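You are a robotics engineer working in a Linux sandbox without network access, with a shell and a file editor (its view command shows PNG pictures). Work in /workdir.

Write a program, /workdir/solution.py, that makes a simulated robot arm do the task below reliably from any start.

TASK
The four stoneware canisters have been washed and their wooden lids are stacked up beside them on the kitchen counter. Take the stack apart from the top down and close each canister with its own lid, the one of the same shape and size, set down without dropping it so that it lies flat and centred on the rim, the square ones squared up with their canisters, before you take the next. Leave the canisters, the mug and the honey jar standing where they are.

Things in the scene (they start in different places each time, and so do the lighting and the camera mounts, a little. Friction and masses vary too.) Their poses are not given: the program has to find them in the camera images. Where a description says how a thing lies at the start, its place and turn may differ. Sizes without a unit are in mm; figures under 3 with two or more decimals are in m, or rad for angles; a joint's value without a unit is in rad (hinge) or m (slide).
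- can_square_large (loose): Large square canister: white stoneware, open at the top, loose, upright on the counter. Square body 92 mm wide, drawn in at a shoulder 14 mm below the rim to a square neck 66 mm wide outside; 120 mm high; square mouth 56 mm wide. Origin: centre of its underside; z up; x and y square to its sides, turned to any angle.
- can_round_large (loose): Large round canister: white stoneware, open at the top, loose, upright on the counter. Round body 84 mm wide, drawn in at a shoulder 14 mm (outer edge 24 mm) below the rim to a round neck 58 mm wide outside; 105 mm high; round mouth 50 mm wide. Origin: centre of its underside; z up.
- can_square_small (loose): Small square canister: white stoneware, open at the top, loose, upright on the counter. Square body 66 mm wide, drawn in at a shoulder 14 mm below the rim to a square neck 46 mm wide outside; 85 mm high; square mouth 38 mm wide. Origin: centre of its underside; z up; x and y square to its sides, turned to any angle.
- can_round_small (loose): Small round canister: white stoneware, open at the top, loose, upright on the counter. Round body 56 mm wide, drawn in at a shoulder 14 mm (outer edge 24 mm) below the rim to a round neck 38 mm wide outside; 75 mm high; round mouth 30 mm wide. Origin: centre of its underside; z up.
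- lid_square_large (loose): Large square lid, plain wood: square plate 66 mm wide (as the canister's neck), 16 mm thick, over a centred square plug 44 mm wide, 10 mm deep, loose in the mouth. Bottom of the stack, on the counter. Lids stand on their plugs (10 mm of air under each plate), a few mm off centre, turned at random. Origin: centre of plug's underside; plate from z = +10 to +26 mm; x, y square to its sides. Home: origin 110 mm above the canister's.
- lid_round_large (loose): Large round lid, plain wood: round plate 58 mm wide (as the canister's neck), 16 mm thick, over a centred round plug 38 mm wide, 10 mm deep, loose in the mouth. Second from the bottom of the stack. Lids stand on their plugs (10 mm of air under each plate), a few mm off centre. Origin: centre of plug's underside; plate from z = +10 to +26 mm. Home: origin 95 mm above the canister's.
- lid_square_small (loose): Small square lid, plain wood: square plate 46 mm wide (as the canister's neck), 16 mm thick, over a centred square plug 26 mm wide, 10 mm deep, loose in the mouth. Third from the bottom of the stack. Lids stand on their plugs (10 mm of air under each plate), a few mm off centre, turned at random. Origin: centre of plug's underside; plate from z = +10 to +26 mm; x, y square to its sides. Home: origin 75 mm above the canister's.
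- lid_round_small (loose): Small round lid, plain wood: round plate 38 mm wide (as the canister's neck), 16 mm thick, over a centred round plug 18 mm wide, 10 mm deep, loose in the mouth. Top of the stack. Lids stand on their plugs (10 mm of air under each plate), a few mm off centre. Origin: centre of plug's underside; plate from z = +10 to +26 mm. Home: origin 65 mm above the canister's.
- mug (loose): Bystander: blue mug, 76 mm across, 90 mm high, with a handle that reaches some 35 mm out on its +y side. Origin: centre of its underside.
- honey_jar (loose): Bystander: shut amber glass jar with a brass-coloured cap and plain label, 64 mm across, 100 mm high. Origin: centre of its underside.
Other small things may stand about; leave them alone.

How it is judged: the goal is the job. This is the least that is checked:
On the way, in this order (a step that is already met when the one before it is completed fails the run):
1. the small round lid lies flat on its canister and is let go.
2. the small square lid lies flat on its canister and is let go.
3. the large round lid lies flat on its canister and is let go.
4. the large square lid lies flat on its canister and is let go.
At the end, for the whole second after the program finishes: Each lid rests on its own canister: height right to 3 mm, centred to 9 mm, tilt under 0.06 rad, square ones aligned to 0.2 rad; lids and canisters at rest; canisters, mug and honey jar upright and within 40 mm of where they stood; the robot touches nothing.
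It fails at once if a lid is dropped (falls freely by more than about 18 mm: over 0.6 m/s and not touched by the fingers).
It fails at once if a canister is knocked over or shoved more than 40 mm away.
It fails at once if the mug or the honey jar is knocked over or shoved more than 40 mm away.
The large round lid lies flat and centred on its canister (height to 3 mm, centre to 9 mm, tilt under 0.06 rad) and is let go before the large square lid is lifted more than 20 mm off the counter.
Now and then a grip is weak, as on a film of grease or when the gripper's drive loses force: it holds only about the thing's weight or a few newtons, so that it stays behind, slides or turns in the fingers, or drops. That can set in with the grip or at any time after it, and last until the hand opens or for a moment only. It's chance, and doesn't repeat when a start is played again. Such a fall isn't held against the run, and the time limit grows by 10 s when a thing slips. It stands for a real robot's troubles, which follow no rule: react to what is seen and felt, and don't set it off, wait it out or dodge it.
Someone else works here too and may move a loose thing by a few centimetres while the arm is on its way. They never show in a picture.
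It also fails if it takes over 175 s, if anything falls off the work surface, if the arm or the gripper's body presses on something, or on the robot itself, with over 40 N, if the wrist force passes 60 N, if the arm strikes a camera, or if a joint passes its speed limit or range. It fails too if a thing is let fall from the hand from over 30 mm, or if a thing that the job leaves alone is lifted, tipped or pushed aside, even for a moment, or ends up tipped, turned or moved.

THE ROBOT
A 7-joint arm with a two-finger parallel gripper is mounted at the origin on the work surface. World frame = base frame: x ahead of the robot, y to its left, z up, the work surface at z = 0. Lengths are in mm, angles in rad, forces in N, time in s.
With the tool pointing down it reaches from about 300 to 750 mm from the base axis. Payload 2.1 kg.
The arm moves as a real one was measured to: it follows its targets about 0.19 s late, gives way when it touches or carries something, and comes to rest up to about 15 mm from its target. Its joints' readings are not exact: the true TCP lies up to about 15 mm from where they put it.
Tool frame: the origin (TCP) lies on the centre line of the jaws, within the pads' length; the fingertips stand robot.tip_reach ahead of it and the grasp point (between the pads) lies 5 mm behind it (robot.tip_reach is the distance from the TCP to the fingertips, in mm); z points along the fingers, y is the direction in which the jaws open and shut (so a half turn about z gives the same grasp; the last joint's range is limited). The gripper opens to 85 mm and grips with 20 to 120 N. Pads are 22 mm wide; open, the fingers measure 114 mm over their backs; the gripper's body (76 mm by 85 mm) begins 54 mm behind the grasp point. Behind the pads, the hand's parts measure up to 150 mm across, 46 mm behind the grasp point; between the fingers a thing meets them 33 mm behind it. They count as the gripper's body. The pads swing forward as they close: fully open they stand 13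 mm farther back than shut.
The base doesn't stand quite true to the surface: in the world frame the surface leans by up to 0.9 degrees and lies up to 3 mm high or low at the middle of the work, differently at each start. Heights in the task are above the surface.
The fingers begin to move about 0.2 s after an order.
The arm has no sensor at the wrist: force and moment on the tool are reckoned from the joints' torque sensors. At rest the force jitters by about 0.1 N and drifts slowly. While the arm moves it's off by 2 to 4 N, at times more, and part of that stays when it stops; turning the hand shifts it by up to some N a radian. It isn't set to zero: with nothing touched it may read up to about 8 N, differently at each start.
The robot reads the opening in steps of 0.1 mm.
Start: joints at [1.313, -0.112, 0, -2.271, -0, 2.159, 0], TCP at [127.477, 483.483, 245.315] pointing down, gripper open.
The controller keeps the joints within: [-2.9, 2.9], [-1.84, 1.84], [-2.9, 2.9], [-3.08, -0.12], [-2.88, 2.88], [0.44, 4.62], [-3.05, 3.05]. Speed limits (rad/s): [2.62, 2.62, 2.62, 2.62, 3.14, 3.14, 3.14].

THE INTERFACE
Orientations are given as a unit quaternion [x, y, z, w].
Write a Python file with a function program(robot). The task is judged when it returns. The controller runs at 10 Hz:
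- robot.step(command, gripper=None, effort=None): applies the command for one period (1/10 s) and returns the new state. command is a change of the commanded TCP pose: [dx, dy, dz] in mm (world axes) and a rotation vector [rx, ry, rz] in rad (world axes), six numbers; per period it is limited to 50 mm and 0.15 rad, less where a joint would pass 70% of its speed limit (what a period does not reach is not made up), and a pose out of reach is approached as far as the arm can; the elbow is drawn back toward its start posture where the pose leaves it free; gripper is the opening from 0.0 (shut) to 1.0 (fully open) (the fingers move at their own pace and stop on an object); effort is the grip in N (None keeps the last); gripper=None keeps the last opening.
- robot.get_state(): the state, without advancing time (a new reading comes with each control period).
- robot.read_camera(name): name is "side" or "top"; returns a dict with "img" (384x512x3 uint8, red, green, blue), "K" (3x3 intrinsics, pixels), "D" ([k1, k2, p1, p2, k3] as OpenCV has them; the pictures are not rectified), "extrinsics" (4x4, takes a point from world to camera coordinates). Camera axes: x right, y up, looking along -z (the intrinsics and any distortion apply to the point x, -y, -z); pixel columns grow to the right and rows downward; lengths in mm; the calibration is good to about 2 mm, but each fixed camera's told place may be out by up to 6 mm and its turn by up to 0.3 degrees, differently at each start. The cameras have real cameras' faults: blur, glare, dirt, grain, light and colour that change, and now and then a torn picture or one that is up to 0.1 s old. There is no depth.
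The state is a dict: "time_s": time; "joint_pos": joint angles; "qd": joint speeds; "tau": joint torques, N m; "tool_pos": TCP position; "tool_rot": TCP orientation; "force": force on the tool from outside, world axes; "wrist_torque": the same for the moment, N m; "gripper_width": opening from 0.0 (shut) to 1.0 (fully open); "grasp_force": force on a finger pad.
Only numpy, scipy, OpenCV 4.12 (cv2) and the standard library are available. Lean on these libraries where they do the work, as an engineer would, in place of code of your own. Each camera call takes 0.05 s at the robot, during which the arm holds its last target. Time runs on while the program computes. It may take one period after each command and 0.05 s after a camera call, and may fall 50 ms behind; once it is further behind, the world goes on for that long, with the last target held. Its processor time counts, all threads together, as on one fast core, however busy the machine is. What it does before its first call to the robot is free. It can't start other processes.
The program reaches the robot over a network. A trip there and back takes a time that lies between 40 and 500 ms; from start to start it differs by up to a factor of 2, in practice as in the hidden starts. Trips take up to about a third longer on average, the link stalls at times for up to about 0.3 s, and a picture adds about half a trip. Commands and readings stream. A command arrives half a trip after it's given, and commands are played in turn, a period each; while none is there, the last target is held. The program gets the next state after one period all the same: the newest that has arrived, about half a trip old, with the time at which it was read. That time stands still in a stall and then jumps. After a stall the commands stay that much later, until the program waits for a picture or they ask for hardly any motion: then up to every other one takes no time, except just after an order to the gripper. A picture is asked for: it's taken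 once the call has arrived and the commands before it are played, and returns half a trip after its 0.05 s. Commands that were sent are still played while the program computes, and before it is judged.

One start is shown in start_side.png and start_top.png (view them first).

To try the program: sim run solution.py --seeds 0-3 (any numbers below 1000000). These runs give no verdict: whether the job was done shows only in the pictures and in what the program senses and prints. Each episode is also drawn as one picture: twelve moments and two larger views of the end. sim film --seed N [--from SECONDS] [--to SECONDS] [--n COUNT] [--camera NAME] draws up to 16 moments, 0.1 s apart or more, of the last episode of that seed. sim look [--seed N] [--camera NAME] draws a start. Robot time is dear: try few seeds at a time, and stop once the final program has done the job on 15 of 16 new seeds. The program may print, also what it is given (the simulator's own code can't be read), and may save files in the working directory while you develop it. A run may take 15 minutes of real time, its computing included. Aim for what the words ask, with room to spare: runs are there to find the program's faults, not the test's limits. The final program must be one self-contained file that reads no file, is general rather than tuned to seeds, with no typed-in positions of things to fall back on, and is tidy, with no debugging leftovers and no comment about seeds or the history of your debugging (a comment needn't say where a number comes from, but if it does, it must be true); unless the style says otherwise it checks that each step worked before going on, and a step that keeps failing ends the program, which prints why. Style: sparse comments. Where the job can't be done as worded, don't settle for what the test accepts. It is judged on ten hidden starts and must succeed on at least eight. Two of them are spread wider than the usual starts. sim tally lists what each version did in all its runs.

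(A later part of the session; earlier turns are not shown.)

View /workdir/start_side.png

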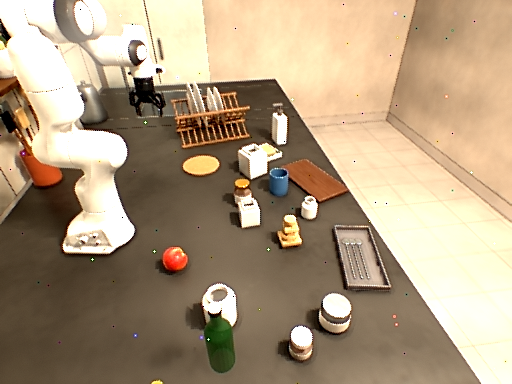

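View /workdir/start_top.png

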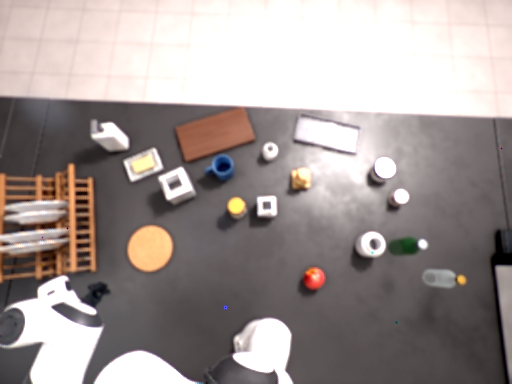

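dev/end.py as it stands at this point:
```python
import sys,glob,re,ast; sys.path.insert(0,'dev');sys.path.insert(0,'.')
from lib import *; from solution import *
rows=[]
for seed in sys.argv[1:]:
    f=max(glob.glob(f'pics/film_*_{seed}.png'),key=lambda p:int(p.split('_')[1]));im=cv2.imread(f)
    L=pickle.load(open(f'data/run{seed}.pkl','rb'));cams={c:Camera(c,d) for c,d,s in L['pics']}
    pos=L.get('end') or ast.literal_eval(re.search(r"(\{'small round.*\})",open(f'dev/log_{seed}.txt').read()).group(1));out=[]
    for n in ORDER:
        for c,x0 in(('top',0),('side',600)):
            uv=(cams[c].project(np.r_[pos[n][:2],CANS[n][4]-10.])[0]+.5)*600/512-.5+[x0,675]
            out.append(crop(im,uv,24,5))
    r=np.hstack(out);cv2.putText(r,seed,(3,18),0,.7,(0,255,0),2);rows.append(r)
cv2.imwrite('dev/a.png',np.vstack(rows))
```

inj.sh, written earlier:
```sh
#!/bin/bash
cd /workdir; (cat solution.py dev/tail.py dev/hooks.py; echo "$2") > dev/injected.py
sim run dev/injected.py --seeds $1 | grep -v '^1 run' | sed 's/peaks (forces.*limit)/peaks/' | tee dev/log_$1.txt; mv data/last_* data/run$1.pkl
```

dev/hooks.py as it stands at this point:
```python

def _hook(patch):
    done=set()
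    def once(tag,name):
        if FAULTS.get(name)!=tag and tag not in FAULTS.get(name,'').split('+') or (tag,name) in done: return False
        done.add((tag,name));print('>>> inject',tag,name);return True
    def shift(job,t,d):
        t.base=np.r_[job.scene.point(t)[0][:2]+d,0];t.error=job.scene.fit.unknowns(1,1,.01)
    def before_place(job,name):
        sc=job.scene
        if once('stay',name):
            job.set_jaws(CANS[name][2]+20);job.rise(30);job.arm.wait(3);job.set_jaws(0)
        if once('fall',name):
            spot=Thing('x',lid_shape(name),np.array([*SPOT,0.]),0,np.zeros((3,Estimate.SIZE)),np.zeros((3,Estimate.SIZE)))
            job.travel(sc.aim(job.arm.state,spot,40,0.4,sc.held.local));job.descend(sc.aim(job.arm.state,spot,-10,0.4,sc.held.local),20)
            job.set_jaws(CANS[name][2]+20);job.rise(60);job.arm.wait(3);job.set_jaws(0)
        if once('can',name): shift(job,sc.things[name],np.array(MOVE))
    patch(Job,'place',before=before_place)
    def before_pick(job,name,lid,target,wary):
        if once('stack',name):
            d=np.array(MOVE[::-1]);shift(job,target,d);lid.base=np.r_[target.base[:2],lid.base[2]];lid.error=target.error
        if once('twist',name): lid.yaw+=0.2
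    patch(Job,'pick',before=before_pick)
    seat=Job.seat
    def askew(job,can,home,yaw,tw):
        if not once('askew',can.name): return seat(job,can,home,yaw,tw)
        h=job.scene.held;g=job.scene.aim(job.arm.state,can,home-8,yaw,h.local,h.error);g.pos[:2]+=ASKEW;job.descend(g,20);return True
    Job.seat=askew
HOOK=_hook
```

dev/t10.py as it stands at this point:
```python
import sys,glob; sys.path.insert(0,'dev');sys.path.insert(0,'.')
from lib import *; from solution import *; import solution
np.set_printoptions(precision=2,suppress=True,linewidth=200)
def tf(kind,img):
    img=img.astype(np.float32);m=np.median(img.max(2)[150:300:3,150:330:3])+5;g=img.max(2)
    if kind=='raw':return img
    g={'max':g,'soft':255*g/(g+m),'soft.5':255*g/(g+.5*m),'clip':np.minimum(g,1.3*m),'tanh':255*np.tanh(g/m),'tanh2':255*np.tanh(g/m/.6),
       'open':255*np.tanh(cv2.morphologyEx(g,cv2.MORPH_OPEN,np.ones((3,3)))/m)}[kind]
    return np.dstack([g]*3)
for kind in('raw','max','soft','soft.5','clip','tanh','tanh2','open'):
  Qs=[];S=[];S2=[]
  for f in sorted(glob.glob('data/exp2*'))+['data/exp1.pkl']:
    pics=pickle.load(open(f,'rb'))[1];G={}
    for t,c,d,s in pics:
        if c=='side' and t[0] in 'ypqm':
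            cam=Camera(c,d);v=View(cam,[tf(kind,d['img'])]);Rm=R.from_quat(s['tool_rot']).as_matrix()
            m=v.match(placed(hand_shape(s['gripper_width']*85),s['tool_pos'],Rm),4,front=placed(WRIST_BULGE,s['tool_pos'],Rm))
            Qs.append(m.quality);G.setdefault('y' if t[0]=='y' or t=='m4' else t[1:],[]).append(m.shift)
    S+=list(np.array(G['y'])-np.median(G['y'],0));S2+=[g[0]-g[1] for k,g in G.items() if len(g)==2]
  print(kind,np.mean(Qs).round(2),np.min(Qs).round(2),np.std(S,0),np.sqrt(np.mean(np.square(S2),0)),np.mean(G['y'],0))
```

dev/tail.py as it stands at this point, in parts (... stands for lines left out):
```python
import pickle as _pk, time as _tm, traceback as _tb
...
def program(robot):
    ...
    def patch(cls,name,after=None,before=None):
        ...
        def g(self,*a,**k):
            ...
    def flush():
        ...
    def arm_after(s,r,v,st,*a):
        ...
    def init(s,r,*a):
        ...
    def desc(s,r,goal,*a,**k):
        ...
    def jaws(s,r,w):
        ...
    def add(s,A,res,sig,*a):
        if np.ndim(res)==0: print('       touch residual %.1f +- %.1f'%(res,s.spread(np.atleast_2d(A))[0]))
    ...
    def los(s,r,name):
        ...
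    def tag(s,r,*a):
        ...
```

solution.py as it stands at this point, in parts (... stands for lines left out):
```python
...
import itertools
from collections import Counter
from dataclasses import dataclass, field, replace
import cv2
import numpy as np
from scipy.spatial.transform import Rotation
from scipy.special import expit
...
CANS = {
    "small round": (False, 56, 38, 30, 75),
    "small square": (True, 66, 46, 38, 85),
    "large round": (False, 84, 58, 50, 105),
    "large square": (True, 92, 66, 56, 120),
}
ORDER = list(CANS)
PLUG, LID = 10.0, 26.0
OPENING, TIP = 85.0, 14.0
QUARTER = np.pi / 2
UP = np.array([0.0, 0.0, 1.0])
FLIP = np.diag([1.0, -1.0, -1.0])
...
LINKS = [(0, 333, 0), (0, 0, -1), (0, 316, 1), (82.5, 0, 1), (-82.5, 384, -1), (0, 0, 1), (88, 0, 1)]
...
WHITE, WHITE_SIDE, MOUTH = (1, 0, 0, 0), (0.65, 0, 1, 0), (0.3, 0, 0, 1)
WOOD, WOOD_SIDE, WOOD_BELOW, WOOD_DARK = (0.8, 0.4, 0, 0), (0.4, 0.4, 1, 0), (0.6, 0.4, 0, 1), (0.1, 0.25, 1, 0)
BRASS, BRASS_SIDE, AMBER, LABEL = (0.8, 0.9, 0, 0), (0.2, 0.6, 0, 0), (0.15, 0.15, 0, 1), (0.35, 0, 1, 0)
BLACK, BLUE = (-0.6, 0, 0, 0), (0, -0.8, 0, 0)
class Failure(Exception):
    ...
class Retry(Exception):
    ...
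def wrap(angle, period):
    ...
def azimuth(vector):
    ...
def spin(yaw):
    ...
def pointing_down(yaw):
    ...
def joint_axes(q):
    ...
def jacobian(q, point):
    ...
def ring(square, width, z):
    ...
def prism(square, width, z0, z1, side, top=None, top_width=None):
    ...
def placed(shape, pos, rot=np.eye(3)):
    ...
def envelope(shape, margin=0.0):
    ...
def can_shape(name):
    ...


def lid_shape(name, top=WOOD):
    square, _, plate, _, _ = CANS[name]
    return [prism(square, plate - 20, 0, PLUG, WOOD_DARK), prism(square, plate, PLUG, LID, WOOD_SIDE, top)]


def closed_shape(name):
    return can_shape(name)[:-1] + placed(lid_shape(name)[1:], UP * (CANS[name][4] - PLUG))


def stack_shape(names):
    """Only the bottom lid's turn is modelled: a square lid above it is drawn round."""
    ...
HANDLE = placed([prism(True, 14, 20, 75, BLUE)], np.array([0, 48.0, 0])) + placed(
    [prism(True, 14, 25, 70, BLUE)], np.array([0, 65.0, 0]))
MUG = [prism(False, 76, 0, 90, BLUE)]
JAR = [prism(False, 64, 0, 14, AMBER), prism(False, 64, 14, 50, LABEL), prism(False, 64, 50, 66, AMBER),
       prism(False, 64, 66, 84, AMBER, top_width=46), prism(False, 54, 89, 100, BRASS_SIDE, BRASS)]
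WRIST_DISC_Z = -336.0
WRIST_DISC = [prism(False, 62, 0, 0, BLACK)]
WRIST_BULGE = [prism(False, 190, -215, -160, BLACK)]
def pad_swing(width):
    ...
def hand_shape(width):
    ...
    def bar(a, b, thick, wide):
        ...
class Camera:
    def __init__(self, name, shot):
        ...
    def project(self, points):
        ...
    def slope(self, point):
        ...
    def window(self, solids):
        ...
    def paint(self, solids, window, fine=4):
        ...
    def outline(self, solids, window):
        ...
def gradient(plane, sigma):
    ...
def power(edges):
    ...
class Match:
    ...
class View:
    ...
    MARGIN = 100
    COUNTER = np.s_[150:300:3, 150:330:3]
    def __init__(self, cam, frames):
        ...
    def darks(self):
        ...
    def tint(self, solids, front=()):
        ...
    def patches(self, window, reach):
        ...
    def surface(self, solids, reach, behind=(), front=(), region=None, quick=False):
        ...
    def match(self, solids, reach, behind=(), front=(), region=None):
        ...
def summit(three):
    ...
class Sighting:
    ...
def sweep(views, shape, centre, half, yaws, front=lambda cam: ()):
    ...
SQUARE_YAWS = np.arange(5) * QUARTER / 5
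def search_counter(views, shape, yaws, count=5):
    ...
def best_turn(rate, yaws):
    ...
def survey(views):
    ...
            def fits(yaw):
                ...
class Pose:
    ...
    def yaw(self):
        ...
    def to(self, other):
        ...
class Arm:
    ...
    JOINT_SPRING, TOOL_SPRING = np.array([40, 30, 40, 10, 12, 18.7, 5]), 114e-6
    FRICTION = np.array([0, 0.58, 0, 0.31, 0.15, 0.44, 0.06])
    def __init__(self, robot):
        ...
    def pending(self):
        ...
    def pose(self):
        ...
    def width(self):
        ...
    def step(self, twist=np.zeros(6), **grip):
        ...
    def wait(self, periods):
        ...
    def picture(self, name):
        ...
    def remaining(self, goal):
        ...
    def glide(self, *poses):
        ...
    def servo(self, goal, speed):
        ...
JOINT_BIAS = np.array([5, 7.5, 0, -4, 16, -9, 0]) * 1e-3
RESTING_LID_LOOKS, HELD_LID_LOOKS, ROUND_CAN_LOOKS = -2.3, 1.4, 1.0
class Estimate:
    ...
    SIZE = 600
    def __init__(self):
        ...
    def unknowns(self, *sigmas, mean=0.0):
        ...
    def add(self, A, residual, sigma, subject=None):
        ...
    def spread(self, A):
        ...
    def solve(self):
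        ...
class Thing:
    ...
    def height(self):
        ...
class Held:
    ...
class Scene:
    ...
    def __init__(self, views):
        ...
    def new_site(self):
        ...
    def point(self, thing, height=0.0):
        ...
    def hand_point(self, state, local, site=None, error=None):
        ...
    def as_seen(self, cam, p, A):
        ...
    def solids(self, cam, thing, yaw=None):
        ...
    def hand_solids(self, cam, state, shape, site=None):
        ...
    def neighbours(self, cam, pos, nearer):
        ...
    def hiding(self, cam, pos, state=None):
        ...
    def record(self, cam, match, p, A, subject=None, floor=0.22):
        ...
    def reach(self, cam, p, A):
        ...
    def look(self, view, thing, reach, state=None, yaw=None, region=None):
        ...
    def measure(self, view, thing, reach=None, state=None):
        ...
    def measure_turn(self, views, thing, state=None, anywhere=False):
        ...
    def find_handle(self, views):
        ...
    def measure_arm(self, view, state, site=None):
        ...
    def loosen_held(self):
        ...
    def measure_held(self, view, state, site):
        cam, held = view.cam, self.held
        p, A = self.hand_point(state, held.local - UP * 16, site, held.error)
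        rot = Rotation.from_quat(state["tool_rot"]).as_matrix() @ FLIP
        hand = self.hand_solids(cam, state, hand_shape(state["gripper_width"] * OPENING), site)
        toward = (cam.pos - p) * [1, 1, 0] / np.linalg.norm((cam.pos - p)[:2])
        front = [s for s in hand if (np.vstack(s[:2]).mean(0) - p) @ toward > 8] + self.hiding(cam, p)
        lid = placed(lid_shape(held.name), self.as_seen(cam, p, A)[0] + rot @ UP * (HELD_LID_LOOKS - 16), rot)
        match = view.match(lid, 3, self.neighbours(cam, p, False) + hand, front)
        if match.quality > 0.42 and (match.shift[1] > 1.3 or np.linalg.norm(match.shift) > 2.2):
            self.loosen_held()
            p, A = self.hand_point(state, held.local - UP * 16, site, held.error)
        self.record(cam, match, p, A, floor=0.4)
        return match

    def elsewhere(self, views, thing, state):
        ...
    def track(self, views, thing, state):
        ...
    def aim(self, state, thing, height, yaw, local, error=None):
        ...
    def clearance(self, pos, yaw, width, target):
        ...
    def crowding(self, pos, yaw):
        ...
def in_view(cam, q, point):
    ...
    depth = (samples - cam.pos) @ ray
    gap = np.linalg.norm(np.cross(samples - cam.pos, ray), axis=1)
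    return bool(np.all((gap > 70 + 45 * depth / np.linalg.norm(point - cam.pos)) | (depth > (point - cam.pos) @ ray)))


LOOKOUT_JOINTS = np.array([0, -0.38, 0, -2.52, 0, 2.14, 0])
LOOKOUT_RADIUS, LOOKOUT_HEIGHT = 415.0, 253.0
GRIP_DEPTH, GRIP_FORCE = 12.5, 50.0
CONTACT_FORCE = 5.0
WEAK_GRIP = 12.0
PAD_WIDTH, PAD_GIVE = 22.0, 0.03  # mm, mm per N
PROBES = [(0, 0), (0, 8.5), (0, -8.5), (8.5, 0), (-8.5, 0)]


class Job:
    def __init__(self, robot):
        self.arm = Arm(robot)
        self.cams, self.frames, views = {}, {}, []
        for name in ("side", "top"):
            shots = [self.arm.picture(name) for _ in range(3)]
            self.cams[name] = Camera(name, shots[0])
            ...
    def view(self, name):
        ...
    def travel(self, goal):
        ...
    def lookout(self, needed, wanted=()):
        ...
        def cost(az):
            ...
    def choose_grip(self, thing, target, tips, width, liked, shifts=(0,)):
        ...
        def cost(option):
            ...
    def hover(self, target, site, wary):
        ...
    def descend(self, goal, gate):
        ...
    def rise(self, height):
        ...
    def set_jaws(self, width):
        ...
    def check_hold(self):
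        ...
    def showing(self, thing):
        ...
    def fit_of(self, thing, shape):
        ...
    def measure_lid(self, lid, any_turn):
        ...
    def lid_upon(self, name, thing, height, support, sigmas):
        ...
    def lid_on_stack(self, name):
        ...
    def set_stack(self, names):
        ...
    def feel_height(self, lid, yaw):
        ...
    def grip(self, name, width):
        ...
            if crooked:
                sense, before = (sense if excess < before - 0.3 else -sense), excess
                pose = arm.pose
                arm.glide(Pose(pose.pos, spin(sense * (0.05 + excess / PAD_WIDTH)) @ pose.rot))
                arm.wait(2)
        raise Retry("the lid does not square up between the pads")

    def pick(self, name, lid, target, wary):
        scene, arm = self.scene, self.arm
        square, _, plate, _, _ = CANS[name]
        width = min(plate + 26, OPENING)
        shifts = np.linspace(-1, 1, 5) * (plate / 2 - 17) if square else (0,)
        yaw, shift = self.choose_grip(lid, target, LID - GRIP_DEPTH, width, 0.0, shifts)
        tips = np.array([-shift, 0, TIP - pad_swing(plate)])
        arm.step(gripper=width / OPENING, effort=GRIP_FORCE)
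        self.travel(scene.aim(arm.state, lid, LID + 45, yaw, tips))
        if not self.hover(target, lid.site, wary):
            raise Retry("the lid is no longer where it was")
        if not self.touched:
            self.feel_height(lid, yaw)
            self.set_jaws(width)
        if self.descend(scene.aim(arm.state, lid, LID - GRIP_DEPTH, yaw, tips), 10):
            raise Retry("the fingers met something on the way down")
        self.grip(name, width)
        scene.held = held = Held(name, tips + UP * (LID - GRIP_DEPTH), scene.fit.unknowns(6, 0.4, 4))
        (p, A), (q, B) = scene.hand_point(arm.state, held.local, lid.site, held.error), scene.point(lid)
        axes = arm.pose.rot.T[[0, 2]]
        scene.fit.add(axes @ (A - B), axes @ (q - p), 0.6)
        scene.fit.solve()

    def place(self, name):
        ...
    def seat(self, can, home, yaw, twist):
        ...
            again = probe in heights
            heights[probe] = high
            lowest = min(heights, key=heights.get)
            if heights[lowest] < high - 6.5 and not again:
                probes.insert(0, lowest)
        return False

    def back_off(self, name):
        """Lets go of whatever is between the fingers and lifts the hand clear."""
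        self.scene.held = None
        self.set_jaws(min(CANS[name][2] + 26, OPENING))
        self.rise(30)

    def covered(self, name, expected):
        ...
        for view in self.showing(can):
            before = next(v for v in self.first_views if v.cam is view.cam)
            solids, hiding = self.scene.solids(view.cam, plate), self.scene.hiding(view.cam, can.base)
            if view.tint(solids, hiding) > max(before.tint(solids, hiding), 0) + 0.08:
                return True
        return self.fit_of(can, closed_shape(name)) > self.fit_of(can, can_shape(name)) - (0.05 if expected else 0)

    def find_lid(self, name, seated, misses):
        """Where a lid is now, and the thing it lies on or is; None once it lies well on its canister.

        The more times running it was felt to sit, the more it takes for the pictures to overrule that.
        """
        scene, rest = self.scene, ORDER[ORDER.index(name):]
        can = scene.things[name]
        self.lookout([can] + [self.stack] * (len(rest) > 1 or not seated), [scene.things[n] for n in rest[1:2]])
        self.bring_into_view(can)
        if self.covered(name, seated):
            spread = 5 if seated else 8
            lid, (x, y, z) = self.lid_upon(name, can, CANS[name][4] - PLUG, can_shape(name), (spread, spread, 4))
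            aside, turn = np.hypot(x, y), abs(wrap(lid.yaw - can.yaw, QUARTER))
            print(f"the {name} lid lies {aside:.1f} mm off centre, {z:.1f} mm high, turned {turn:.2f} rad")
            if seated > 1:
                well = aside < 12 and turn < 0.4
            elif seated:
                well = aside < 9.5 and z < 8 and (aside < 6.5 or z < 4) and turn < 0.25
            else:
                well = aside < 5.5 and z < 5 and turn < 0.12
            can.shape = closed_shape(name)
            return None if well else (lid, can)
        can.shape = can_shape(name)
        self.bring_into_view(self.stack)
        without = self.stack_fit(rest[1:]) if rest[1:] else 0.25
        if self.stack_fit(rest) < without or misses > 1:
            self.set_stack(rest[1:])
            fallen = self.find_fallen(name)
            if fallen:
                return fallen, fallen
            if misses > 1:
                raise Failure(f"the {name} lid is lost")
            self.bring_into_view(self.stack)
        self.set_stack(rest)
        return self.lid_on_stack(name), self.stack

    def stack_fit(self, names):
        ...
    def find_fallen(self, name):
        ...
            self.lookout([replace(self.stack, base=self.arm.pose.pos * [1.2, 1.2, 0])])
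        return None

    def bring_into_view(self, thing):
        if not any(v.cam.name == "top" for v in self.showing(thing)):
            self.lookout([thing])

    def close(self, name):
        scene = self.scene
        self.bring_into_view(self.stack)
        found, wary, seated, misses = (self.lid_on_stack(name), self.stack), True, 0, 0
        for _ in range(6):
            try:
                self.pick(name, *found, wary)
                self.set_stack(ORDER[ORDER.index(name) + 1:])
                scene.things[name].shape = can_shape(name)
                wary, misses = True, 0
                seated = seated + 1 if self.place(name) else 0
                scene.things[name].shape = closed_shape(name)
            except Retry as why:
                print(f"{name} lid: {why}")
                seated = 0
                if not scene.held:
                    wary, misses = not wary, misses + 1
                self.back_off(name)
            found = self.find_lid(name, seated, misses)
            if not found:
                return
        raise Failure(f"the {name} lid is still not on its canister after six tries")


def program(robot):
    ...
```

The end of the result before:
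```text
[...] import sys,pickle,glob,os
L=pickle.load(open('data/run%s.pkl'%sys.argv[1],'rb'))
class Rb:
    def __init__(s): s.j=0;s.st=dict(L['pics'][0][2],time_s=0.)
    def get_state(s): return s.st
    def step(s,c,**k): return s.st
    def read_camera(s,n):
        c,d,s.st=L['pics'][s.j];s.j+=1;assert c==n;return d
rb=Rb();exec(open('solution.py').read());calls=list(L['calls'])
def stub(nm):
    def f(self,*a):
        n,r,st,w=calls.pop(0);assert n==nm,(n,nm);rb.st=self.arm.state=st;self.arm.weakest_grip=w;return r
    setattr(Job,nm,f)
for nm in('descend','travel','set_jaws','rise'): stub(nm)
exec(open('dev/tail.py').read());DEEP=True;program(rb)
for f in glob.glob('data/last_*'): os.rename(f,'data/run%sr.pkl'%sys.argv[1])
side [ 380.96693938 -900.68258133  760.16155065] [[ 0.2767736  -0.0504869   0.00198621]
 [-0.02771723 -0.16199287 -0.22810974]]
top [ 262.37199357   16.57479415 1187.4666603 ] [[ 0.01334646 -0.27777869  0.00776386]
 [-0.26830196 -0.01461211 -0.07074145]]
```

```bash
cd /workdir && python3 dev/t11.py
```

```text
15a  0.99 s0.97 d2 z-0.6 a0.8 t 0.00 | 0.98 s0.92 d2 z 2.3 a1.2 t-0.00 | 1.06 s1.13 d0 z 1.0 a1.4 t 0.00 | 0.90 s0.89 d5 z-0.4 a2.0 t 0.02 |
 20  0.97 s1.01 d5 z 0.9 a0.1 t 0.00 | 1.02 s1.10 d2 z 1.2 a1.7 t 0.04 | 1.07 s1.23 d5 z-0.6 a1.5 t 0.00 | 1.05 s1.12 d5 z 1.5 a0.4 t-0.09 |
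 22  0.88 s0.87 d3 z 1.0 a0.4 t 0.00 | 0.92 s0.87 d4 z 4.2 a2.5 t 0.07 | 1.09 s1.32 d2 z 2.9 a0.8 t 0.00 | 0.92 s0.83 d4 z 2.8 a1.7 t-0.03 |
  0  0.94 s0.87 d0 z 0.7 a0.5 t 0.00 | 0.94 s0.87 d0 z-0.7 a1.4 t 0.02 | 1.03 s0.91 d0 z 2.4 a2.0 t 0.00 |                                    |
  7  1.02 s0.98 d0 z 1.7 a1.0 t 0.00 | 0.93 s0.90 d1 z-0.0 a0.6 t-0.08 | 0.95 s0.93 d0 z 1.3 a1.3 t 0.00 | 1.04 s0.99 d2 z-0.2 a1.8 t-0.01 |
 26  1.00 s1.00 d1 z-1.0 a0.4 t 0.00 | 0.97 s1.02 d2 z 2.2 a1.4 t 0.06 | 1.03 s1.00 d1 z-0.7 a1.5 t 0.00 | 0.98 s0.97 d1 z 1.7 a1.8 t-0.01 |
 12  0.95 s0.98 d0 z-2.1 a0.6 t 0.00 | 1.00 s0.97 d0 z-2.0 a2.0 t-0.11 | 1.01 s0.99 d2 z-0.2 a3.1 t 0.00 | 0.97 s0.91 d2 z-0.4 a3.1 t-0.01 |
 19  0.96 s0.96 d2 z-2.8 a0.5 t 0.00 | 0.97 s0.91 d1 z-1.6 a1.9 t-0.01 | 1.01 s1.02 d6 z-0.3 a1.2 t 0.00 | 1.03 s1.06 d2 z-0.9 a1.6 t-0.01 |
 13  0.98 s0.86 d6 z 2.4 a0.6 t 0.00 | 0.92 s0.85 d4 z 1.4 a0.9 t 0.15 | 0.94 s0.90 d7 z 3.0 a0.4 t 0.00 | 0.95 s0.89 d5 z 0.3 a1.8 t-0.02 |
  6  0.99 s1.08 d7 z 2.4 a0.7 t 0.00 | 0.96 s0.87 d0 z 0.1 a1.0 t 0.02 | 0.94 s0.91 d7 z 0.6 a2.2 t 0.00 | 0.97 s0.95 d2 z-0.6 a1.4 t-0.04 |
 11  1.01 s1.01 d4 z-0.1 a0.4 t 0.00 | 1.02 s1.00 d0 z 0.2 a1.1 t-0.06 | 1.01 s0.99 d1 z-1.9 a4.7 t 0.00 | 0.94 s0.88 d7 z-3.1 a4.7 t 0.00 |
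  9  0.96 s0.92 d2 z-0.6 a3.1 t 0.00 | 0.88 s0.83 d2 z 1.2 a2.5 t-0.03 | 0.92 s0.89 d4 z 4.1 a2.8 t 0.00 | 0.96 s0.94 d6 z 4.4 a5.4 t-0.01 |
```

```bash
cd /workdir && cp solution.py dev/sol_before.py && cat > dev/p20.py <<'E'
s=open('solution.py').read()
def rep(a,b):
    global s
    assert s.count(a)==1,(s.count(a),a); s=s.replace(a,b)
def between(a,b,new):
    global s
    i=s.index(a);j=s.index(b,i);s=s[:i]+new+s[j:]
rep('''def closed_shape(name):''','''def tilted_shape(name, toward):
    """A lid whose plug has caught on the rim."""
    rot = Rotation.from_rotvec(spin(toward)[:, 1] * PLUG / (CANS[name][2] - 13)).as_matrix()
    return placed(lid_shape(name), UP * 22 - rot @ UP * 22, rot)


def closed_shape(name):''')
rep('''(match.shift[1] > 1.3 or np.linalg.norm(match.shift) > 2.2):''','''(match.shift[1] > 1.3 or abs(match.shift[0]) > 2.2):''')
rep('''self.record(cam, match, p, A, floor=0.4)
''','''self.record(cam, match, p, A, floor=0.55 if held.slid else 1.2)
''')
between('''    def pick(self''','''    def back_off''','''    def reach_around(self, lid, target, yaw, tips, height, width, wary):
        """Brings the open fingers down on both sides of a lid."""
        scene, arm = self.scene, self.arm
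        arm.step(gripper=width / OPENING, effort=GRIP_FORCE)
        self.travel(scene.aim(arm.state, lid, LID + 45, yaw, tips))
        if not self.hover(target, lid.site, wary):
            raise Retry("the lid is no longer where it was")
        if not self.touched:
            self.feel_height(lid, yaw)
            self.set_jaws(width)
        if self.descend(scene.aim(arm.state, lid, height, yaw, tips), 10):
            raise Retry("the fingers met something on the way down")

    def pick(self, name, lid, target, wary):
        scene, arm = self.scene, self.arm
        square, _, plate, _, _ = CANS[name]
        on_canister = target.name == name
        width, height = min(plate + 26, OPENING), GRIP_HEIGHT + 2 * on_canister
        shifts = np.linspace(-1, 1, 5) * (plate / 2 - 17) if square and not on_canister else (0,)
        yaw, shift = self.choose_grip(lid, target, height, width, 0.0, shifts)
        tips = np.array([-shift, 0, TIP - pad_swing(plate)])
        across = yaw - np.copysign(QUARTER, yaw - azimuth(lid.base))
        if on_canister and scene.clearance(scene.point(lid, height)[0], across, width, target) > 10:
            # A squeeze levels a tilted lid about one axis only, so it gets one from each side.
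            self.reach_around(lid, target, across, tips, height, width, wary)
            self.set_jaws(0)
            self.set_jaws(width)
        self.reach_around(lid, target, yaw, tips, height, width, wary)
        self.grip(name, width)
        scene.held = held = Held(name, tips + UP * height, scene.fit.unknowns(6, 0.4, 4))
        (p, A), (q, B) = scene.hand_point(arm.state, held.local, lid.site, held.error), scene.point(lid)
        axes = arm.pose.rot.T[[0, 2]]
        scene.fit.add(axes @ (A - B), axes @ (q - p), 0.6)
        scene.fit.solve()

    def place(self, name):
        """Sets the held lid on its canister; says whether it was felt to sit, in a firm grip."""
        scene, arm, held = self.scene, self.arm, self.scene.held
        plate, home = CANS[name][2], CANS[name][4] - PLUG
        width = min(plate + 30, OPENING)
        can = scene.things[name]
        for attempt in range(4):
            wary = attempt % 2 == 0
            yaw, _ = self.choose_grip(can, can, home + GRIP_HEIGHT, width, QUARTER)
            self.travel(scene.aim(arm.state, can, home + 48, yaw, held.local, held.error))
            if self.hover(can, can.site, wary) and self.seat(can, home, yaw, attempt * QUARTER / 2, wary):
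                self.set_jaws(width)
                scene.held = None
                return not held.slid
            print(f"the {name} lid has not found its canister; looking again")
            self.lookout([can])
        raise Failure(f"the {name} lid does not go into its canister")

    def seat(self, can, home, yaw, twist, wary):
        """Lowers the lid until it bears. A plug that lands on the rim stops 10 mm high: then it tries beside."""
        scene, arm, held = self.scene, self.arm, self.scene.held
        probes, heights = list(PROBES), {}
        while probes:
            probe = probes.pop(0)
            goal = scene.aim(arm.state, can, home - 8, yaw, held.local, held.error)
            goal.pos += spin(twist)[:, :2] @ probe
            if heights:
                self.rise(17)
                arm.wait(2)
                arm.glide(Pose(np.r_[goal.pos[:2], arm.pose.pos[2] - arm.remaining(arm.pose)[2]], goal.rot))
            contact = self.descend(goal, 8 + PLUG + 2)
            if wary and not heights and scene.elsewhere([self.view("side")], can, arm.state):
                return False
            p, A = scene.hand_point(contact or arm.state, held.local, can.site, held.error)
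            q, B = scene.point(can, home)
            high = p[2] - q[2]
            # In a weak grip the lid gives way instead of stopping the hand.
            held.slid |= high < -2.7 or arm.weakest_grip < WEAK_GRIP
            if high < max([4.0] + [h - 6.5 for h in heights.values()]):
                if high < 4 and not held.slid:
                    scene.fit.add((A - B)[2], -high, 0.7)
                    scene.fit.solve()
                return True
            print(f"the {held.name} lid bears {high:.1f} mm high")
            if high > 25:
                return False
            again = probe in heights
            heights[probe] = high
            lowest = min(heights, key=heights.get)
            if heights[lowest] < high - 6.5 and not again:
                probes.insert(0, lowest)
        return False

''')
rep("GRIP_DEPTH, GRIP_FORCE = 12.5, 50.0","GRIP_HEIGHT, GRIP_FORCE = 13.5, 50.0")
between('''    def find_lid(self''','''        can.shape = can_shape(name)
        self.bring''','''    def tilt_odds(self, name, lid):
        """How much better a tilted lid fits the side view than a flat one."""
        side = [v for v in self.showing(lid) if v.cam.name == "side"]
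        if not side:
            return 1.0
        shapes = [lid.shape] + [tilted_shape(name, toward - lid.yaw) for toward in np.arange(8) * np.pi / 4]
        flat, *tilted = (self.scene.look(side[0], replace(lid, shape=shape), 2, self.arm.state,
                                         region=envelope(lid.shape, 3)).strength for shape in shapes)
        return (max(tilted) + 1) / (flat + 1)

    def badly_set(self, name, seated):
        """The lid on a canister, unless it lies well.

        The more times running it was felt to sit, the more it takes for the pictures to overrule that.
        """
        can, home = self.scene.things[name], CANS[name][4] - PLUG
        spread = 5 if seated else 8
        lid, (x, y, z) = self.lid_upon(name, can, home, can_shape(name), (spread, spread, 4))
        aside, turn, odds = np.hypot(x, y), abs(wrap(lid.yaw - can.yaw, QUARTER)), self.tilt_odds(name, lid)
        print(f"the {name} lid looks {aside:.1f} mm off centre, {z:.1f} mm high, turned {turn:.2f} rad, "
              f"with tilt odds of {odds:.2f}")
        if np.all(np.array([aside, z, turn, odds]) < SET_WELL[min(seated, 2)]):
            return None
        shift = np.array([x, y, PLUG * (z > 7)]) * (aside > 6 or z > 7)
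        return replace(lid, base=can.base + UP * home + shift, error=can.error + self.scene.fit.unknowns(1, 1, 1))

    def find_lid(self, name, seated, misses):
        """Where a lid is now, and the thing it lies on or is; None once it lies well on its canister."""
        scene, rest = self.scene, ORDER[ORDER.index(name):]
        can = scene.things[name]
        self.lookout([can] + [self.stack] * (len(rest) > 1 or not seated), [scene.things[n] for n in rest[1:2]])
        self.bring_into_view(can)
        if self.covered(name, seated):
            lid = self.badly_set(name, seated)
            can.shape = closed_shape(name)
            return lid and (lid, can)
''')
rep('''(-8.5, 0)]
''','''(-8.5, 0)]
# Limits of offset, height, turn and tilt odds for a lid that was felt to sit never, once or twice.
SET_WELL = [(5.5, 5, 0.13, 0.98), (8.5, 7.5, 0.18, 1.11), (12, 9, 0.35, 1.25)]
''')
open('solution.py','w').write(s)
h=open('dev/hooks.py').read()
h=h.replace("def askew(job,can,home,yaw,tw):","def askew(job,can,home,yaw,tw,w):\n        if once('sunk',can.name): job.scene.held.local=job.scene.held.local-UP*5.5\n        if once('late',can.name): shift(job,can,np.array(LATE))").replace("seat(job,can,home,yaw,tw)","seat(job,can,home,yaw,tw,w)").replace("job.descend(g,20);return True","job.descend(g,20);h.slid=True;return True")
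open('dev/hooks.py','w').write(h)
E
python3 dev/p20.py && grep -n "GRIP_DEPTH" solution.py; python3 -c "import solution"; grep -h "touch residual" dev/log_{13,6,11,9,15}.txt | awk '{printf "%s ",$3}'; dev/inj.sh 15 "FAULTS={'small round':'sunk','small square':'askew','large round':'askew'};MOVE=(10,28);ASKEW=(7,-7)"
```

```text
-0.2 -2.2 -1.6 -0.5 -0.4 3.8 0.3 0.8 -1.7 1.1 3.0 -0.6 0.7 0.5 0.8 1.4 0.1 0.4 0.1 0.6 2.4 0.3 1.6 seed 15: stopped at 195.01 s: out of time (195.01 s, 4.83 s of it while the program computed)
  peaks: {'wrist_N': 8.95, 'joint_speed': 0.55}
  printed:
       4.8 frames {'side': 1, 'top': 1} {'small round': [486, -21], 'small square': [583, 132], 'large round': [642, 35], 'large square': [465, -368], 'stack': [443, 317], 'mug': [654, -141], 'jar': [645, 225]}
           side-lid(-0.9,0.1)q0.52 top-lid(-0.9,-0.4)q0.81
           grip(0.00,0) gap 100 disc(-0.6,-0.3)q0.54 hand(-0.0,0.2)q0.41 | hover@   7.9 True w63.9 f0
      10.9 descend contact True off [-0.5 -0.9 -9.4] yaw 0.01
           touch residual 0.8 +- 2.2
      15.3 descend contact False off [-0.3  0.2 -1. ] yaw 0.01
      16.4 gripped 35.7 force 49.8
    >>> inject sunk small round
           grip(1.57,0) gap 66 disc(-0.0,-0.1)q0.49 hand(-0.1,0.3)q0.39 held(-0.1,-0.1)q0.67 | hover@  20.2 True w35.7 f50
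      23.7 descend contact True off [ -1.8   0.1 -10.2] yaw 1.58
           touch residual -2.0 +- 1.4
           hand(-0.4,0.1)q0.56 disc(2.0,0.4)q0.27 | lookout@  27.9 side-lid(0.3,0.6)q0.65 top-lid(0.0,0.2)q0.82
    the small round lid looks 0.4 mm off centre, -2.4 mm high, turned 0.00 rad, with tilt odds of 0.99
           side-lid(-0.4,-0.3)q0.64 top-lid(-0.2,0.3)q0.86
           grip(2.68,0) gap 100 disc(0.0,-0.1)q0.61 hand(0.1,-0.1)q0.31 | hover@  31.8 True w72.0 f0
      35.3 descend contact False off [-0.8  0.9 -1.1] yaw 2.68
      36.2 gripped 44.6 force 50.9
    >>> inject askew small square
           grip(1.59,0) gap 44 disc(0.6,0.0)q0.42 hand(0.1,0.1)q0.59 held(0.1,0.4)q0.76 | hover@  39.7 True w44.6 f50
      42.2 descend contact True off [ -0.6  -0.4 -20.1] yaw 1.60
           hand(0.5,-0.3)q0.46 disc(-0.1,0.1)q0.38 | lookout@  45.7 side-lid(-0.2,-1.4)q0.42 top-lid(-0.2,-0.1)q0.93
    the small square lid looks 0.9 mm off centre, 5.1 mm high, turned 0.06 rad, with tilt odds of 1.24
           grip(-0.04,0) gap 28 disc(-0.0,0.4)q0.40 hand(0.0,0.4)q0.60 | hover@  48.2 True w72.0 f0
      51.3 descend contact False off [-0.3  1.4 -1.1] yaw 1.54
      52.2 gripped 44.9 force 47.9
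           disc(-0.2,-0.3)q0.43 hand(0.1,-0.4)q0.62 | hover@  56.7 True w72.0 f0
      59.7 descend contact False off [ 0.1 -0.2 -1.2] yaw -0.03
      60.6 gripped 46.3 force 47.9
    the grip on the small square lid is crooked
      62.8 gripped 45.1 force 50.6
    the grip on the small square lid is crooked
      64.9 gripped 45.4 force 50.3
    the grip on the small square lid is crooked
      67.0 gripped 45.3 force 50.3
           grip(1.59,0) gap 45 disc(-0.4,-0.2)q0.44 hand(0.0,0.1)q0.61 held(-0.4,-1.1)q0.74 | hover@  70.5 True w45.3 f51
      73.5 descend contact True off [ -0.2  -0.7 -14.6] yaw 1.60
    the small square lid bears 6.5 mm high
      78.5 descend contact True off [-1.2  1.9 -8.7] yaw 1.60
           touch residual -0.6 +- 1.1
           hand(0.3,-0.3)q0.46 disc(-0.1,0.2)q0.38 | lookout@  82.1 fit[small square,3]=0.53 fit[small square,3]=0.44 side-lid(-0.6,-2.0)q0.36 top-lid(-0.4,0.2)q0.78
    the small square lid looks 2.7 mm off centre, 6.8 mm high, turned 0.20 rad, with tilt odds of 1.23
           grip(-0.18,0) gap 31 disc(-0.1,0.4)q0.41 hand(0.0,0.2)q0.55 | hover@  84.7 True w72.0 f0
      87.9 descend contact False off [ 0.2 -0.1 -1.2] yaw 1.39
      88.8 gripped 48.2 force 45.1
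           disc(-0.1,-0.2)q0.40 hand(-0.1,-0.3)q0.67 | hover@  93.1 True w72.0 f0
      96.2 descend contact False off [ 0.  -0.  -0.6] yaw -0.18
      97.3 gripped 46.5 force 48.3
    the grip on the small square lid is crooked
     100.1 gripped 45.5 force 8.2
    the grip on the small square lid is weak
     101.7 gripped 44.1 force 51.1
           grip(-1.55,0) gap 45 disc(-0.1,-0.2)q0.43 hand(-0.0,-0.1)q0.58 held(-0.2,0.7)q0.68 | hover@ 105.2 True w44.1 f51
     109.0 descend contact True off [-0.8  0.2 -8.1] yaw -1.54
           touch residual 0.0 +- 1.1
           hand(0.2,-0.3)q0.46 disc(-0.1,0.1)q0.35 | lookout@ 113.1 side-lid(0.1,-0.3)q0.45 top-lid(0.4,0.4)q0.83
    the small square lid looks 2.0 mm off centre, 1.6 mm high, turned 0.08 rad, with tilt odds of 1.02
           side-lid(0.6,0.7)q0.55 top-lid(0.7,0.5)q0.97
           grip(-0.26,0) gap 100 disc(0.1,-0.4)q0.63 hand(-0.0,0.1)q0.46 | hover@ 116.4 True w84.1 f0
     119.3 descend contact False off [-0.5 -0.1 -1.1] yaw -0.25
     120.4 gripped 55.7 force 53.1
    >>> inject askew large round
           grip(-1.57,0) gap 62 disc(0.6,-0.8)q0.75 hand(-0.2,0.3)q0.63 held(-0.6,0.1)q0.62 | hover@ 124.1 True w55.7 f53
     127.5 descend contact True off [ -1.   -0.3 -13.6] yaw -1.56
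           hand(0.3,-0.5)q0.43 disc(-0.1,0.2)q0.38 | lookout@ 131.0 side-lid(0.3,-0.2)q0.43 top-lid(-0.1,-0.8)q0.75
    the large round lid looks 2.5 mm off centre, 0.7 mm high, turned 0.00 rad, with tilt odds of 1.13
           grip(-0.00,0) gap 30 disc(-0.3,-0.9)q0.75 hand(-0.4,0.1)q0.60 | hover@ 136.3 True w84.1 f0
     139.3 descend contact False off [ 0.2  0.3 -0.8] yaw 1.58
     140.3 gripped 54.5 force 51.8
           disc(-0.1,-0.8)q0.76 hand(-0.1,0.5)q0.60 | hover@ 144.7 True w84.1 f0
     147.3 descend contact False off [ 0.  -0.4 -0.7] yaw 0.01
     148.4 gripped 55.9 force 52.1
           grip(-1.57,0) gap 62 disc(0.1,-0.6)q0.75 hand(-0.3,0.2)q0.59 held(0.7,2.3)q0.43 | hover@ 152.0 True w55.7 f53
     155.8 descend contact True off [ 1.   0.3 -5.6] yaw -1.56
           hand(0.3,-0.5)q0.44 disc(0.0,0.2)q0.41 | lookout@ 159.8 side-lid(-0.4,0.5)q0.52 top-lid(-0.5,0.5)q0.83
    the large round lid looks 2.0 mm off centre, -2.8 mm high, turned 0.00 rad, with tilt odds of 0.99
           grip(-0.00,0) gap 30 disc(-0.1,-0.8)q0.73 hand(-0.5,0.1)q0.62 | hover@ 165.0 True w84.1 f0
     168.5 descend contact False off [ 0.1  0.3 -1.1] yaw 1.58
     169.4 gripped 55.6 force 51.9
           disc(-0.1,-0.6)q0.76 hand(-0.1,0.4)q0.62 | hover@ 173.7 True w84.1 f0
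     177.1 descend contact False off [ 0.1 -0.9 -1.1] yaw 0.01
     178.0 gripped 55.1 force 53.0
           grip(-1.57,0) gap 62 disc(-0.0,-0.6)q0.75 hand(-0.3,-0.2)q0.65 held(-0.2,1.1)q0.54 | hover@ 181.4 True w55.1 f53
     184.9 descend contact True off [-0.2 -0.2 -8. ] yaw -1.56
           touch residual 0.0 +- 1.1
           hand(0.2,-0.4)q0.43 disc(-0.1,0.3)q0.38 | lookout@ 188.7 fit[large round,4]=0.62 fit[large round,4]=0.52 side-lid(0.0,0.3)q0.69 top-lid(-0.4,0.2)q0.74
    the large round lid looks 1.4 mm off centre, -2.1 mm high, turned 0.00 rad, with tilt odds of 0.96
           side-lid(0.3,-0.5)q0.63 top-lid(0.3,0.3)q0.86
seed 15 drawn, picture: /workdir/pics/film_52_15.png
mv: cannot stat 'data/last_*': No such file or directory
```

```bash
cd /workdir && cat > dev/p21.py <<'E'
s=open('solution.py').read()
def rep(a,b):
    global s
    assert s.count(a)==1,(s.count(a),a); s=s.replace(a,b)
def between(a,b,new):
    global s
    i=s.index(a);j=s.index(b,i);s=s[:i]+new+s[j:]
between('''        on_canister = target.name == name''','''        self.reach_around(lid, target, yaw, tips, height, width, wary)
        self.grip''','''        width, height = min(plate + 26, OPENING), GRIP_HEIGHT + NECK_MARGIN * (target.name == name)
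        shifts = np.linspace(-1, 1, 5) * (plate / 2 - 17) if square else (0,)
        yaw, shift = self.choose_grip(lid, target, height, width, 0.0, shifts)
        tips = np.array([-shift, 0, TIP - pad_swing(plate)])
''')
rep('''    def back_off''','''    def nudge(self, name, lid, can, wary):
        """Slides a lid to and fro between loose fingers, in two directions, so that its plug drops in."""
        scene, arm = self.scene, self.arm
        plate, height = CANS[name][2], GRIP_HEIGHT + NECK_MARGIN
        width, tips = min(plate + 26, OPENING), UP * (TIP - pad_swing(plate + 6))
        first, _ = self.choose_grip(lid, can, height, width, 0.0)
        second = first - np.copysign(QUARTER, first - azimuth(can.base))
        centred = replace(lid, base=np.r_[can.base[:2], lid.base[2]])
        for yaw in (first, second):
            if scene.clearance(scene.point(lid, height)[0], yaw, width, can) < 8:
                continue
            self.reach_around(lid, can, yaw, tips, height, width, wary)
            self.set_jaws(plate + 6)
            for stroke in (6.5, -6.5, 3):
                arm.glide(scene.aim(arm.state, centred, height, yaw, tips + [0, stroke, 0]))
                arm.wait(2)
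            self.set_jaws(width)
            lid = centred

    def back_off''')
rep("GRIP_HEIGHT, GRIP_FORCE = 13.5, 50.0","GRIP_HEIGHT, NECK_MARGIN, GRIP_FORCE = 13.5, 2.0, 50.0")
rep('''# Limits of offset, height, turn and tilt odds for a lid that was felt to sit never, once or twice.
SET_WELL = [(5.5, 5, 0.13, 0.98), (8.5, 7.5, 0.18, 1.11), (12, 9, 0.35, 1.25)]''',
'''# Limits of offset, height, tilt odds and turn, for a lid that was felt to sit never, once or twice running.
SET_WELL = [(6, 5.5, 1.04, 0.15), (8.5, 7.5, 1.11, 0.18), (12, 9, 1.25, 0.3)]''')
between('''    def badly_set(self''','''        can.shape = can_shape(name)
        self.bring''','''    def inspect(self, name, seated):
        """What the lid on a canister still needs, if anything."""
        can, home = self.scene.things[name], CANS[name][4] - PLUG
        spread = 5 if seated else 8
        lid, (x, y, z) = self.lid_upon(name, can, home, can_shape(name), (spread, spread, 4))
        aside, turn, odds = np.hypot(x, y), abs(wrap(lid.yaw - can.yaw, QUARTER)), self.tilt_odds(name, lid)
        print(f"the {name} lid looks {aside:.1f} mm off centre, {z:.1f} mm high, turned {turn:.2f} rad, "
              f"with tilt odds of {odds:.2f}")
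        good = np.less([aside, z, odds, turn], SET_WELL[min(seated, 2)])
        if good.all():
            return None
        # A plug that is turned far does not fit the mouth.
        remedy = self.set_on if good[:3].all() or turn > 0.35 else self.nudge
        lid = replace(lid, base=can.base + UP * home + [x, y, 0], error=can.error + self.scene.fit.unknowns(1, 1, 1))
        return remedy, lid, can

    def next_move(self, name, seated, misses):
        """The action that a lid needs, the lid, and the thing it lies on or is; None once it lies well."""
        scene, rest = self.scene, ORDER[ORDER.index(name):]
        can = scene.things[name]
        self.lookout([can] + [self.stack] * (len(rest) > 1 or not seated), [scene.things[n] for n in rest[1:2]])
        self.bring_into_view(can)
        if self.covered(name, seated):
            move = self.inspect(name, seated)
            can.shape = closed_shape(name)
            return move
''')
rep("                return fallen, fallen","                return self.set_on, fallen, fallen")
rep("        return self.lid_on_stack(name), self.stack\n","        return self.set_on, self.lid_on_stack(name), self.stack\n")
between('''    def close(self''','''        raise Failure(f"the {name} lid is still''','''    def close(self, name):
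        self.bring_into_view(self.stack)
        move, wary, seated, misses = (self.set_on, self.lid_on_stack(name), self.stack), True, 0, 0
        for _ in range(6):
            action, lid, target = move
            try:
                seated = seated + 1 if action(name, lid, target, wary) else 0
                wary, misses = True, 0
            except Retry as why:
                print(f"{name} lid: {why}")
                wary, seated, misses = (True, 0, 0) if self.scene.held else (not wary, 0, misses + 1)
                self.back_off(name)
            move = self.next_move(name, seated, misses)
            if not move:
                return
''')
rep('''    def nudge(self''','''    def set_on(self, name, lid, target, wary):
        can = self.scene.things[name]
        self.pick(name, lid, target, wary)
        self.set_stack(ORDER[ORDER.index(name) + 1:])
        can.shape = can_shape(name)
        felt = self.place(name)
        can.shape = closed_shape(name)
        return felt

    def nudge(self''')
rep('''            lid = centred
''','''            lid = centred
        return lid is centred
''')
open('solution.py','w').write(s)
h=open('dev/hooks.py').read().replace("UP*5.5","UP*8.5");open('dev/hooks.py','w').write(h)
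E
python3 dev/p21.py; python3 -c "import solution"; dev/inj.sh 15 "FAULTS={'small round':'sunk','small square':'askew','large round':'askew'};MOVE=(10,28);ASKEW=(7,-7)"; sim tally | tail -3
```

```text
seed 15: ran (140.37 s, 3.88 s of it while the program computed)
  peaks: {'wrist_N': 11.27, 'joint_speed': 0.56}
  printed:
       4.5 frames {'side': 1, 'top': 1} {'small round': [486, -21], 'small square': [583, 132], 'large round': [642, 35], 'large square': [465, -368], 'stack': [443, 317], 'mug': [654, -141], 'jar': [645, 225]}
           side-lid(-0.9,0.1)q0.52 top-lid(-0.9,-0.4)q0.81
           grip(0.00,0) gap 100 disc(-0.7,-0.3)q0.55 hand(-0.0,0.2)q0.42 | hover@   7.5 True w63.9 f0
      10.8 descend contact True off [-0.5 -1.  -9.3] yaw 0.01
           touch residual 0.9 +- 2.2
      15.1 descend contact False off [-0.3  0.1 -1. ] yaw 0.01
      16.0 gripped 35.7 force 49.8
    >>> inject sunk small round
           grip(1.57,0) gap 66 disc(0.1,-0.1)q0.49 hand(-0.1,0.3)q0.40 held(-0.2,-0.1)q0.66 | hover@  19.9 True w35.7 f50
      23.3 descend contact True off [ -1.1   0.9 -13.3] yaw 1.58
    the small round lid bears 5.1 mm high
      27.1 descend contact True off [ -0.8   1.  -13.4] yaw 1.58
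    the small round lid bears 5.2 mm high
      29.6 descend contact True off [  0.5   0.2 -22.7] yaw 1.58
    the small round lid bears 14.5 mm high
      33.2 descend contact True off [ -1.1   0.4 -13.2] yaw 1.58
           hand(-0.4,0.0)q0.57 disc(1.4,0.3)q0.28 | lookout@  37.0 side-lid(0.1,0.3)q0.74 top-lid(0.0,0.1)q0.85
    the small round lid looks 0.2 mm off centre, -1.3 mm high, turned 0.00 rad, with tilt odds of 0.97
           side-lid(-0.4,-0.2)q0.65 top-lid(-0.2,0.4)q0.89
           grip(2.68,0) gap 100 disc(0.2,-0.1)q0.60 hand(-0.1,-0.0)q0.29 | hover@  41.0 True w72.0 f0
      44.4 descend contact False off [-0.8  0.9 -1.2] yaw 2.69
      45.3 gripped 44.6 force 50.7
    >>> inject askew small square
           grip(1.59,0) gap 44 disc(0.7,-0.2)q0.40 hand(0.2,0.2)q0.59 held(0.1,0.2)q0.74 | hover@  48.4 True w44.6 f50
      51.4 descend contact True off [ -1.   -1.1 -16.4] yaw 1.60
           hand(0.4,-0.5)q0.45 disc(-0.3,0.1)q0.40 | lookout@  54.9 side-lid(0.8,0.2)q0.54 top-lid(0.0,-0.5)q0.88
    the small square lid looks 2.6 mm off centre, -1.2 mm high, turned 0.06 rad, with tilt odds of 0.86
           side-lid(0.9,0.7)q0.56 top-lid(0.7,0.4)q0.98
           grip(2.62,0) gap 100 disc(0.2,-0.3)q0.65 hand(-0.1,-0.1)q0.44 | hover@  58.1 True w84.1 f0
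      61.0 descend contact False off [-0.7  0.6 -1. ] yaw 2.63
      62.0 gripped 55.6 force 53.2
    >>> inject askew large round
           grip(1.57,0) gap 62 disc(1.2,-0.7)q0.75 hand(-0.2,0.3)q0.67 held(-0.5,-0.2)q0.63 | hover@  65.0 True w55.6 f53
      68.0 descend contact True off [ -0.8  -0.1 -15.7] yaw 1.58
           hand(0.4,-0.5)q0.43 disc(-0.2,0.2)q0.40 | lookout@  71.5 side-lid(0.4,-0.5)q0.39 top-lid(0.1,-1.1)q0.76
    the large round lid looks 2.9 mm off centre, 2.4 mm high, turned 0.00 rad, with tilt odds of 1.15
           grip(-0.00,0) gap 32 disc(-0.7,-0.5)q0.74 hand(-0.0,0.4)q0.63 | hover@  74.8 True w84.1 f0
      78.2 descend contact False off [ 0.1  0.2 -1.1] yaw 0.01
           disc(-0.2,-0.8)q0.76 hand(-0.4,0.1)q0.61 | hover@  85.3 True w84.1 f0
      88.6 descend contact False off [ 0.   0.7 -1.2] yaw 1.58
           hand(0.4,-0.5)q0.43 disc(-0.1,0.3)q0.39 | lookout@  95.3 side-lid(-0.2,-0.7)q0.44 top-lid(-0.5,-0.0)q0.75
    the large round lid looks 1.9 mm off centre, 1.6 mm high, turned 0.00 rad, with tilt odds of 1.17
           grip(-0.00,0) gap 27 disc(-0.2,-0.3)q0.75 hand(-0.3,0.5)q0.66 | hover@  98.5 True w84.1 f0
     101.4 descend contact False off [ 0.2  1.1 -1. ] yaw 0.01
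           disc(-0.2,-0.6)q0.75 hand(-0.4,0.1)q0.61 | hover@ 108.4 True w84.1 f0
     112.0 descend contact False off [-0.2  0.8 -1.2] yaw 1.58
           hand(0.3,-0.4)q0.44 disc(-0.0,0.3)q0.38 | lookout@ 118.3 side-lid(-0.2,-0.8)q0.45 top-lid(-0.6,-0.2)q0.75
    the large round lid looks 2.1 mm off centre, 1.9 mm high, turned 0.00 rad, with tilt odds of 1.15
           side-lid(0.4,-0.6)q0.62 top-lid(0.3,0.3)q0.86
           grip(-0.20,0) gap 100 disc(0.1,-0.7)q0.62 hand(0.1,-0.0)q0.41 | hover@ 122.5 True w85.0 f0
     125.8 descend contact False off [-0.2 -0.1 -1.1] yaw -0.19
     126.7 gripped 64.2 force 58.7
           grip(-1.16,0) gap 100 disc(-0.0,0.2)q0.31 hand(-0.1,-0.7)q0.73 held(-0.8,-0.4)q0.35 | hover@ 131.0 True w64.2 f58
     134.8 descend contact True off [ 0.1  0.3 -5.3] yaw -1.15
           hand(0.4,-0.6)q0.53 disc(-0.0,-0.2)q0.27 | lookout@ 138.8 side-lid(0.4,0.7)q0.54 top-lid(0.9,1.9)q0.57
    the large square lid looks 2.7 mm off centre, 0.4 mm high, turned 0.02 rad, with tilt odds of 0.93
    all four canisters are closed
     138.9 joints [  4.3   8.8   0.8  -3.7  17.1 -12.1   0. ] disc [-1.2  0.1 -1.5] hand [-0.1 -0.  -3.7] lean [4.8 5.9] n 118
seed 15 drawn, picture: /workdir/pics/film_53_15.png
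version 14, dev/injected.py: 1 runs, on seeds 15; peak wrist force 9 N, highest fall 1 mm, largest shift of a thing to be left alone 2 mm
version 15, dev/injected.py: 1 runs, on seeds 15; peak wrist force 11 N, highest fall 1 mm, largest shift of a thing to be left alone 4 mm
The program as it stands hasn't run.
```

```bash
cd /workdir && python3 dev/end.py 15; sim film --seed 15 --from 78 --to 93 --n 12 --camera side
```

View /workdir/dev/a.png

```text
picture: /workdir/pics/part_3_15.png
```

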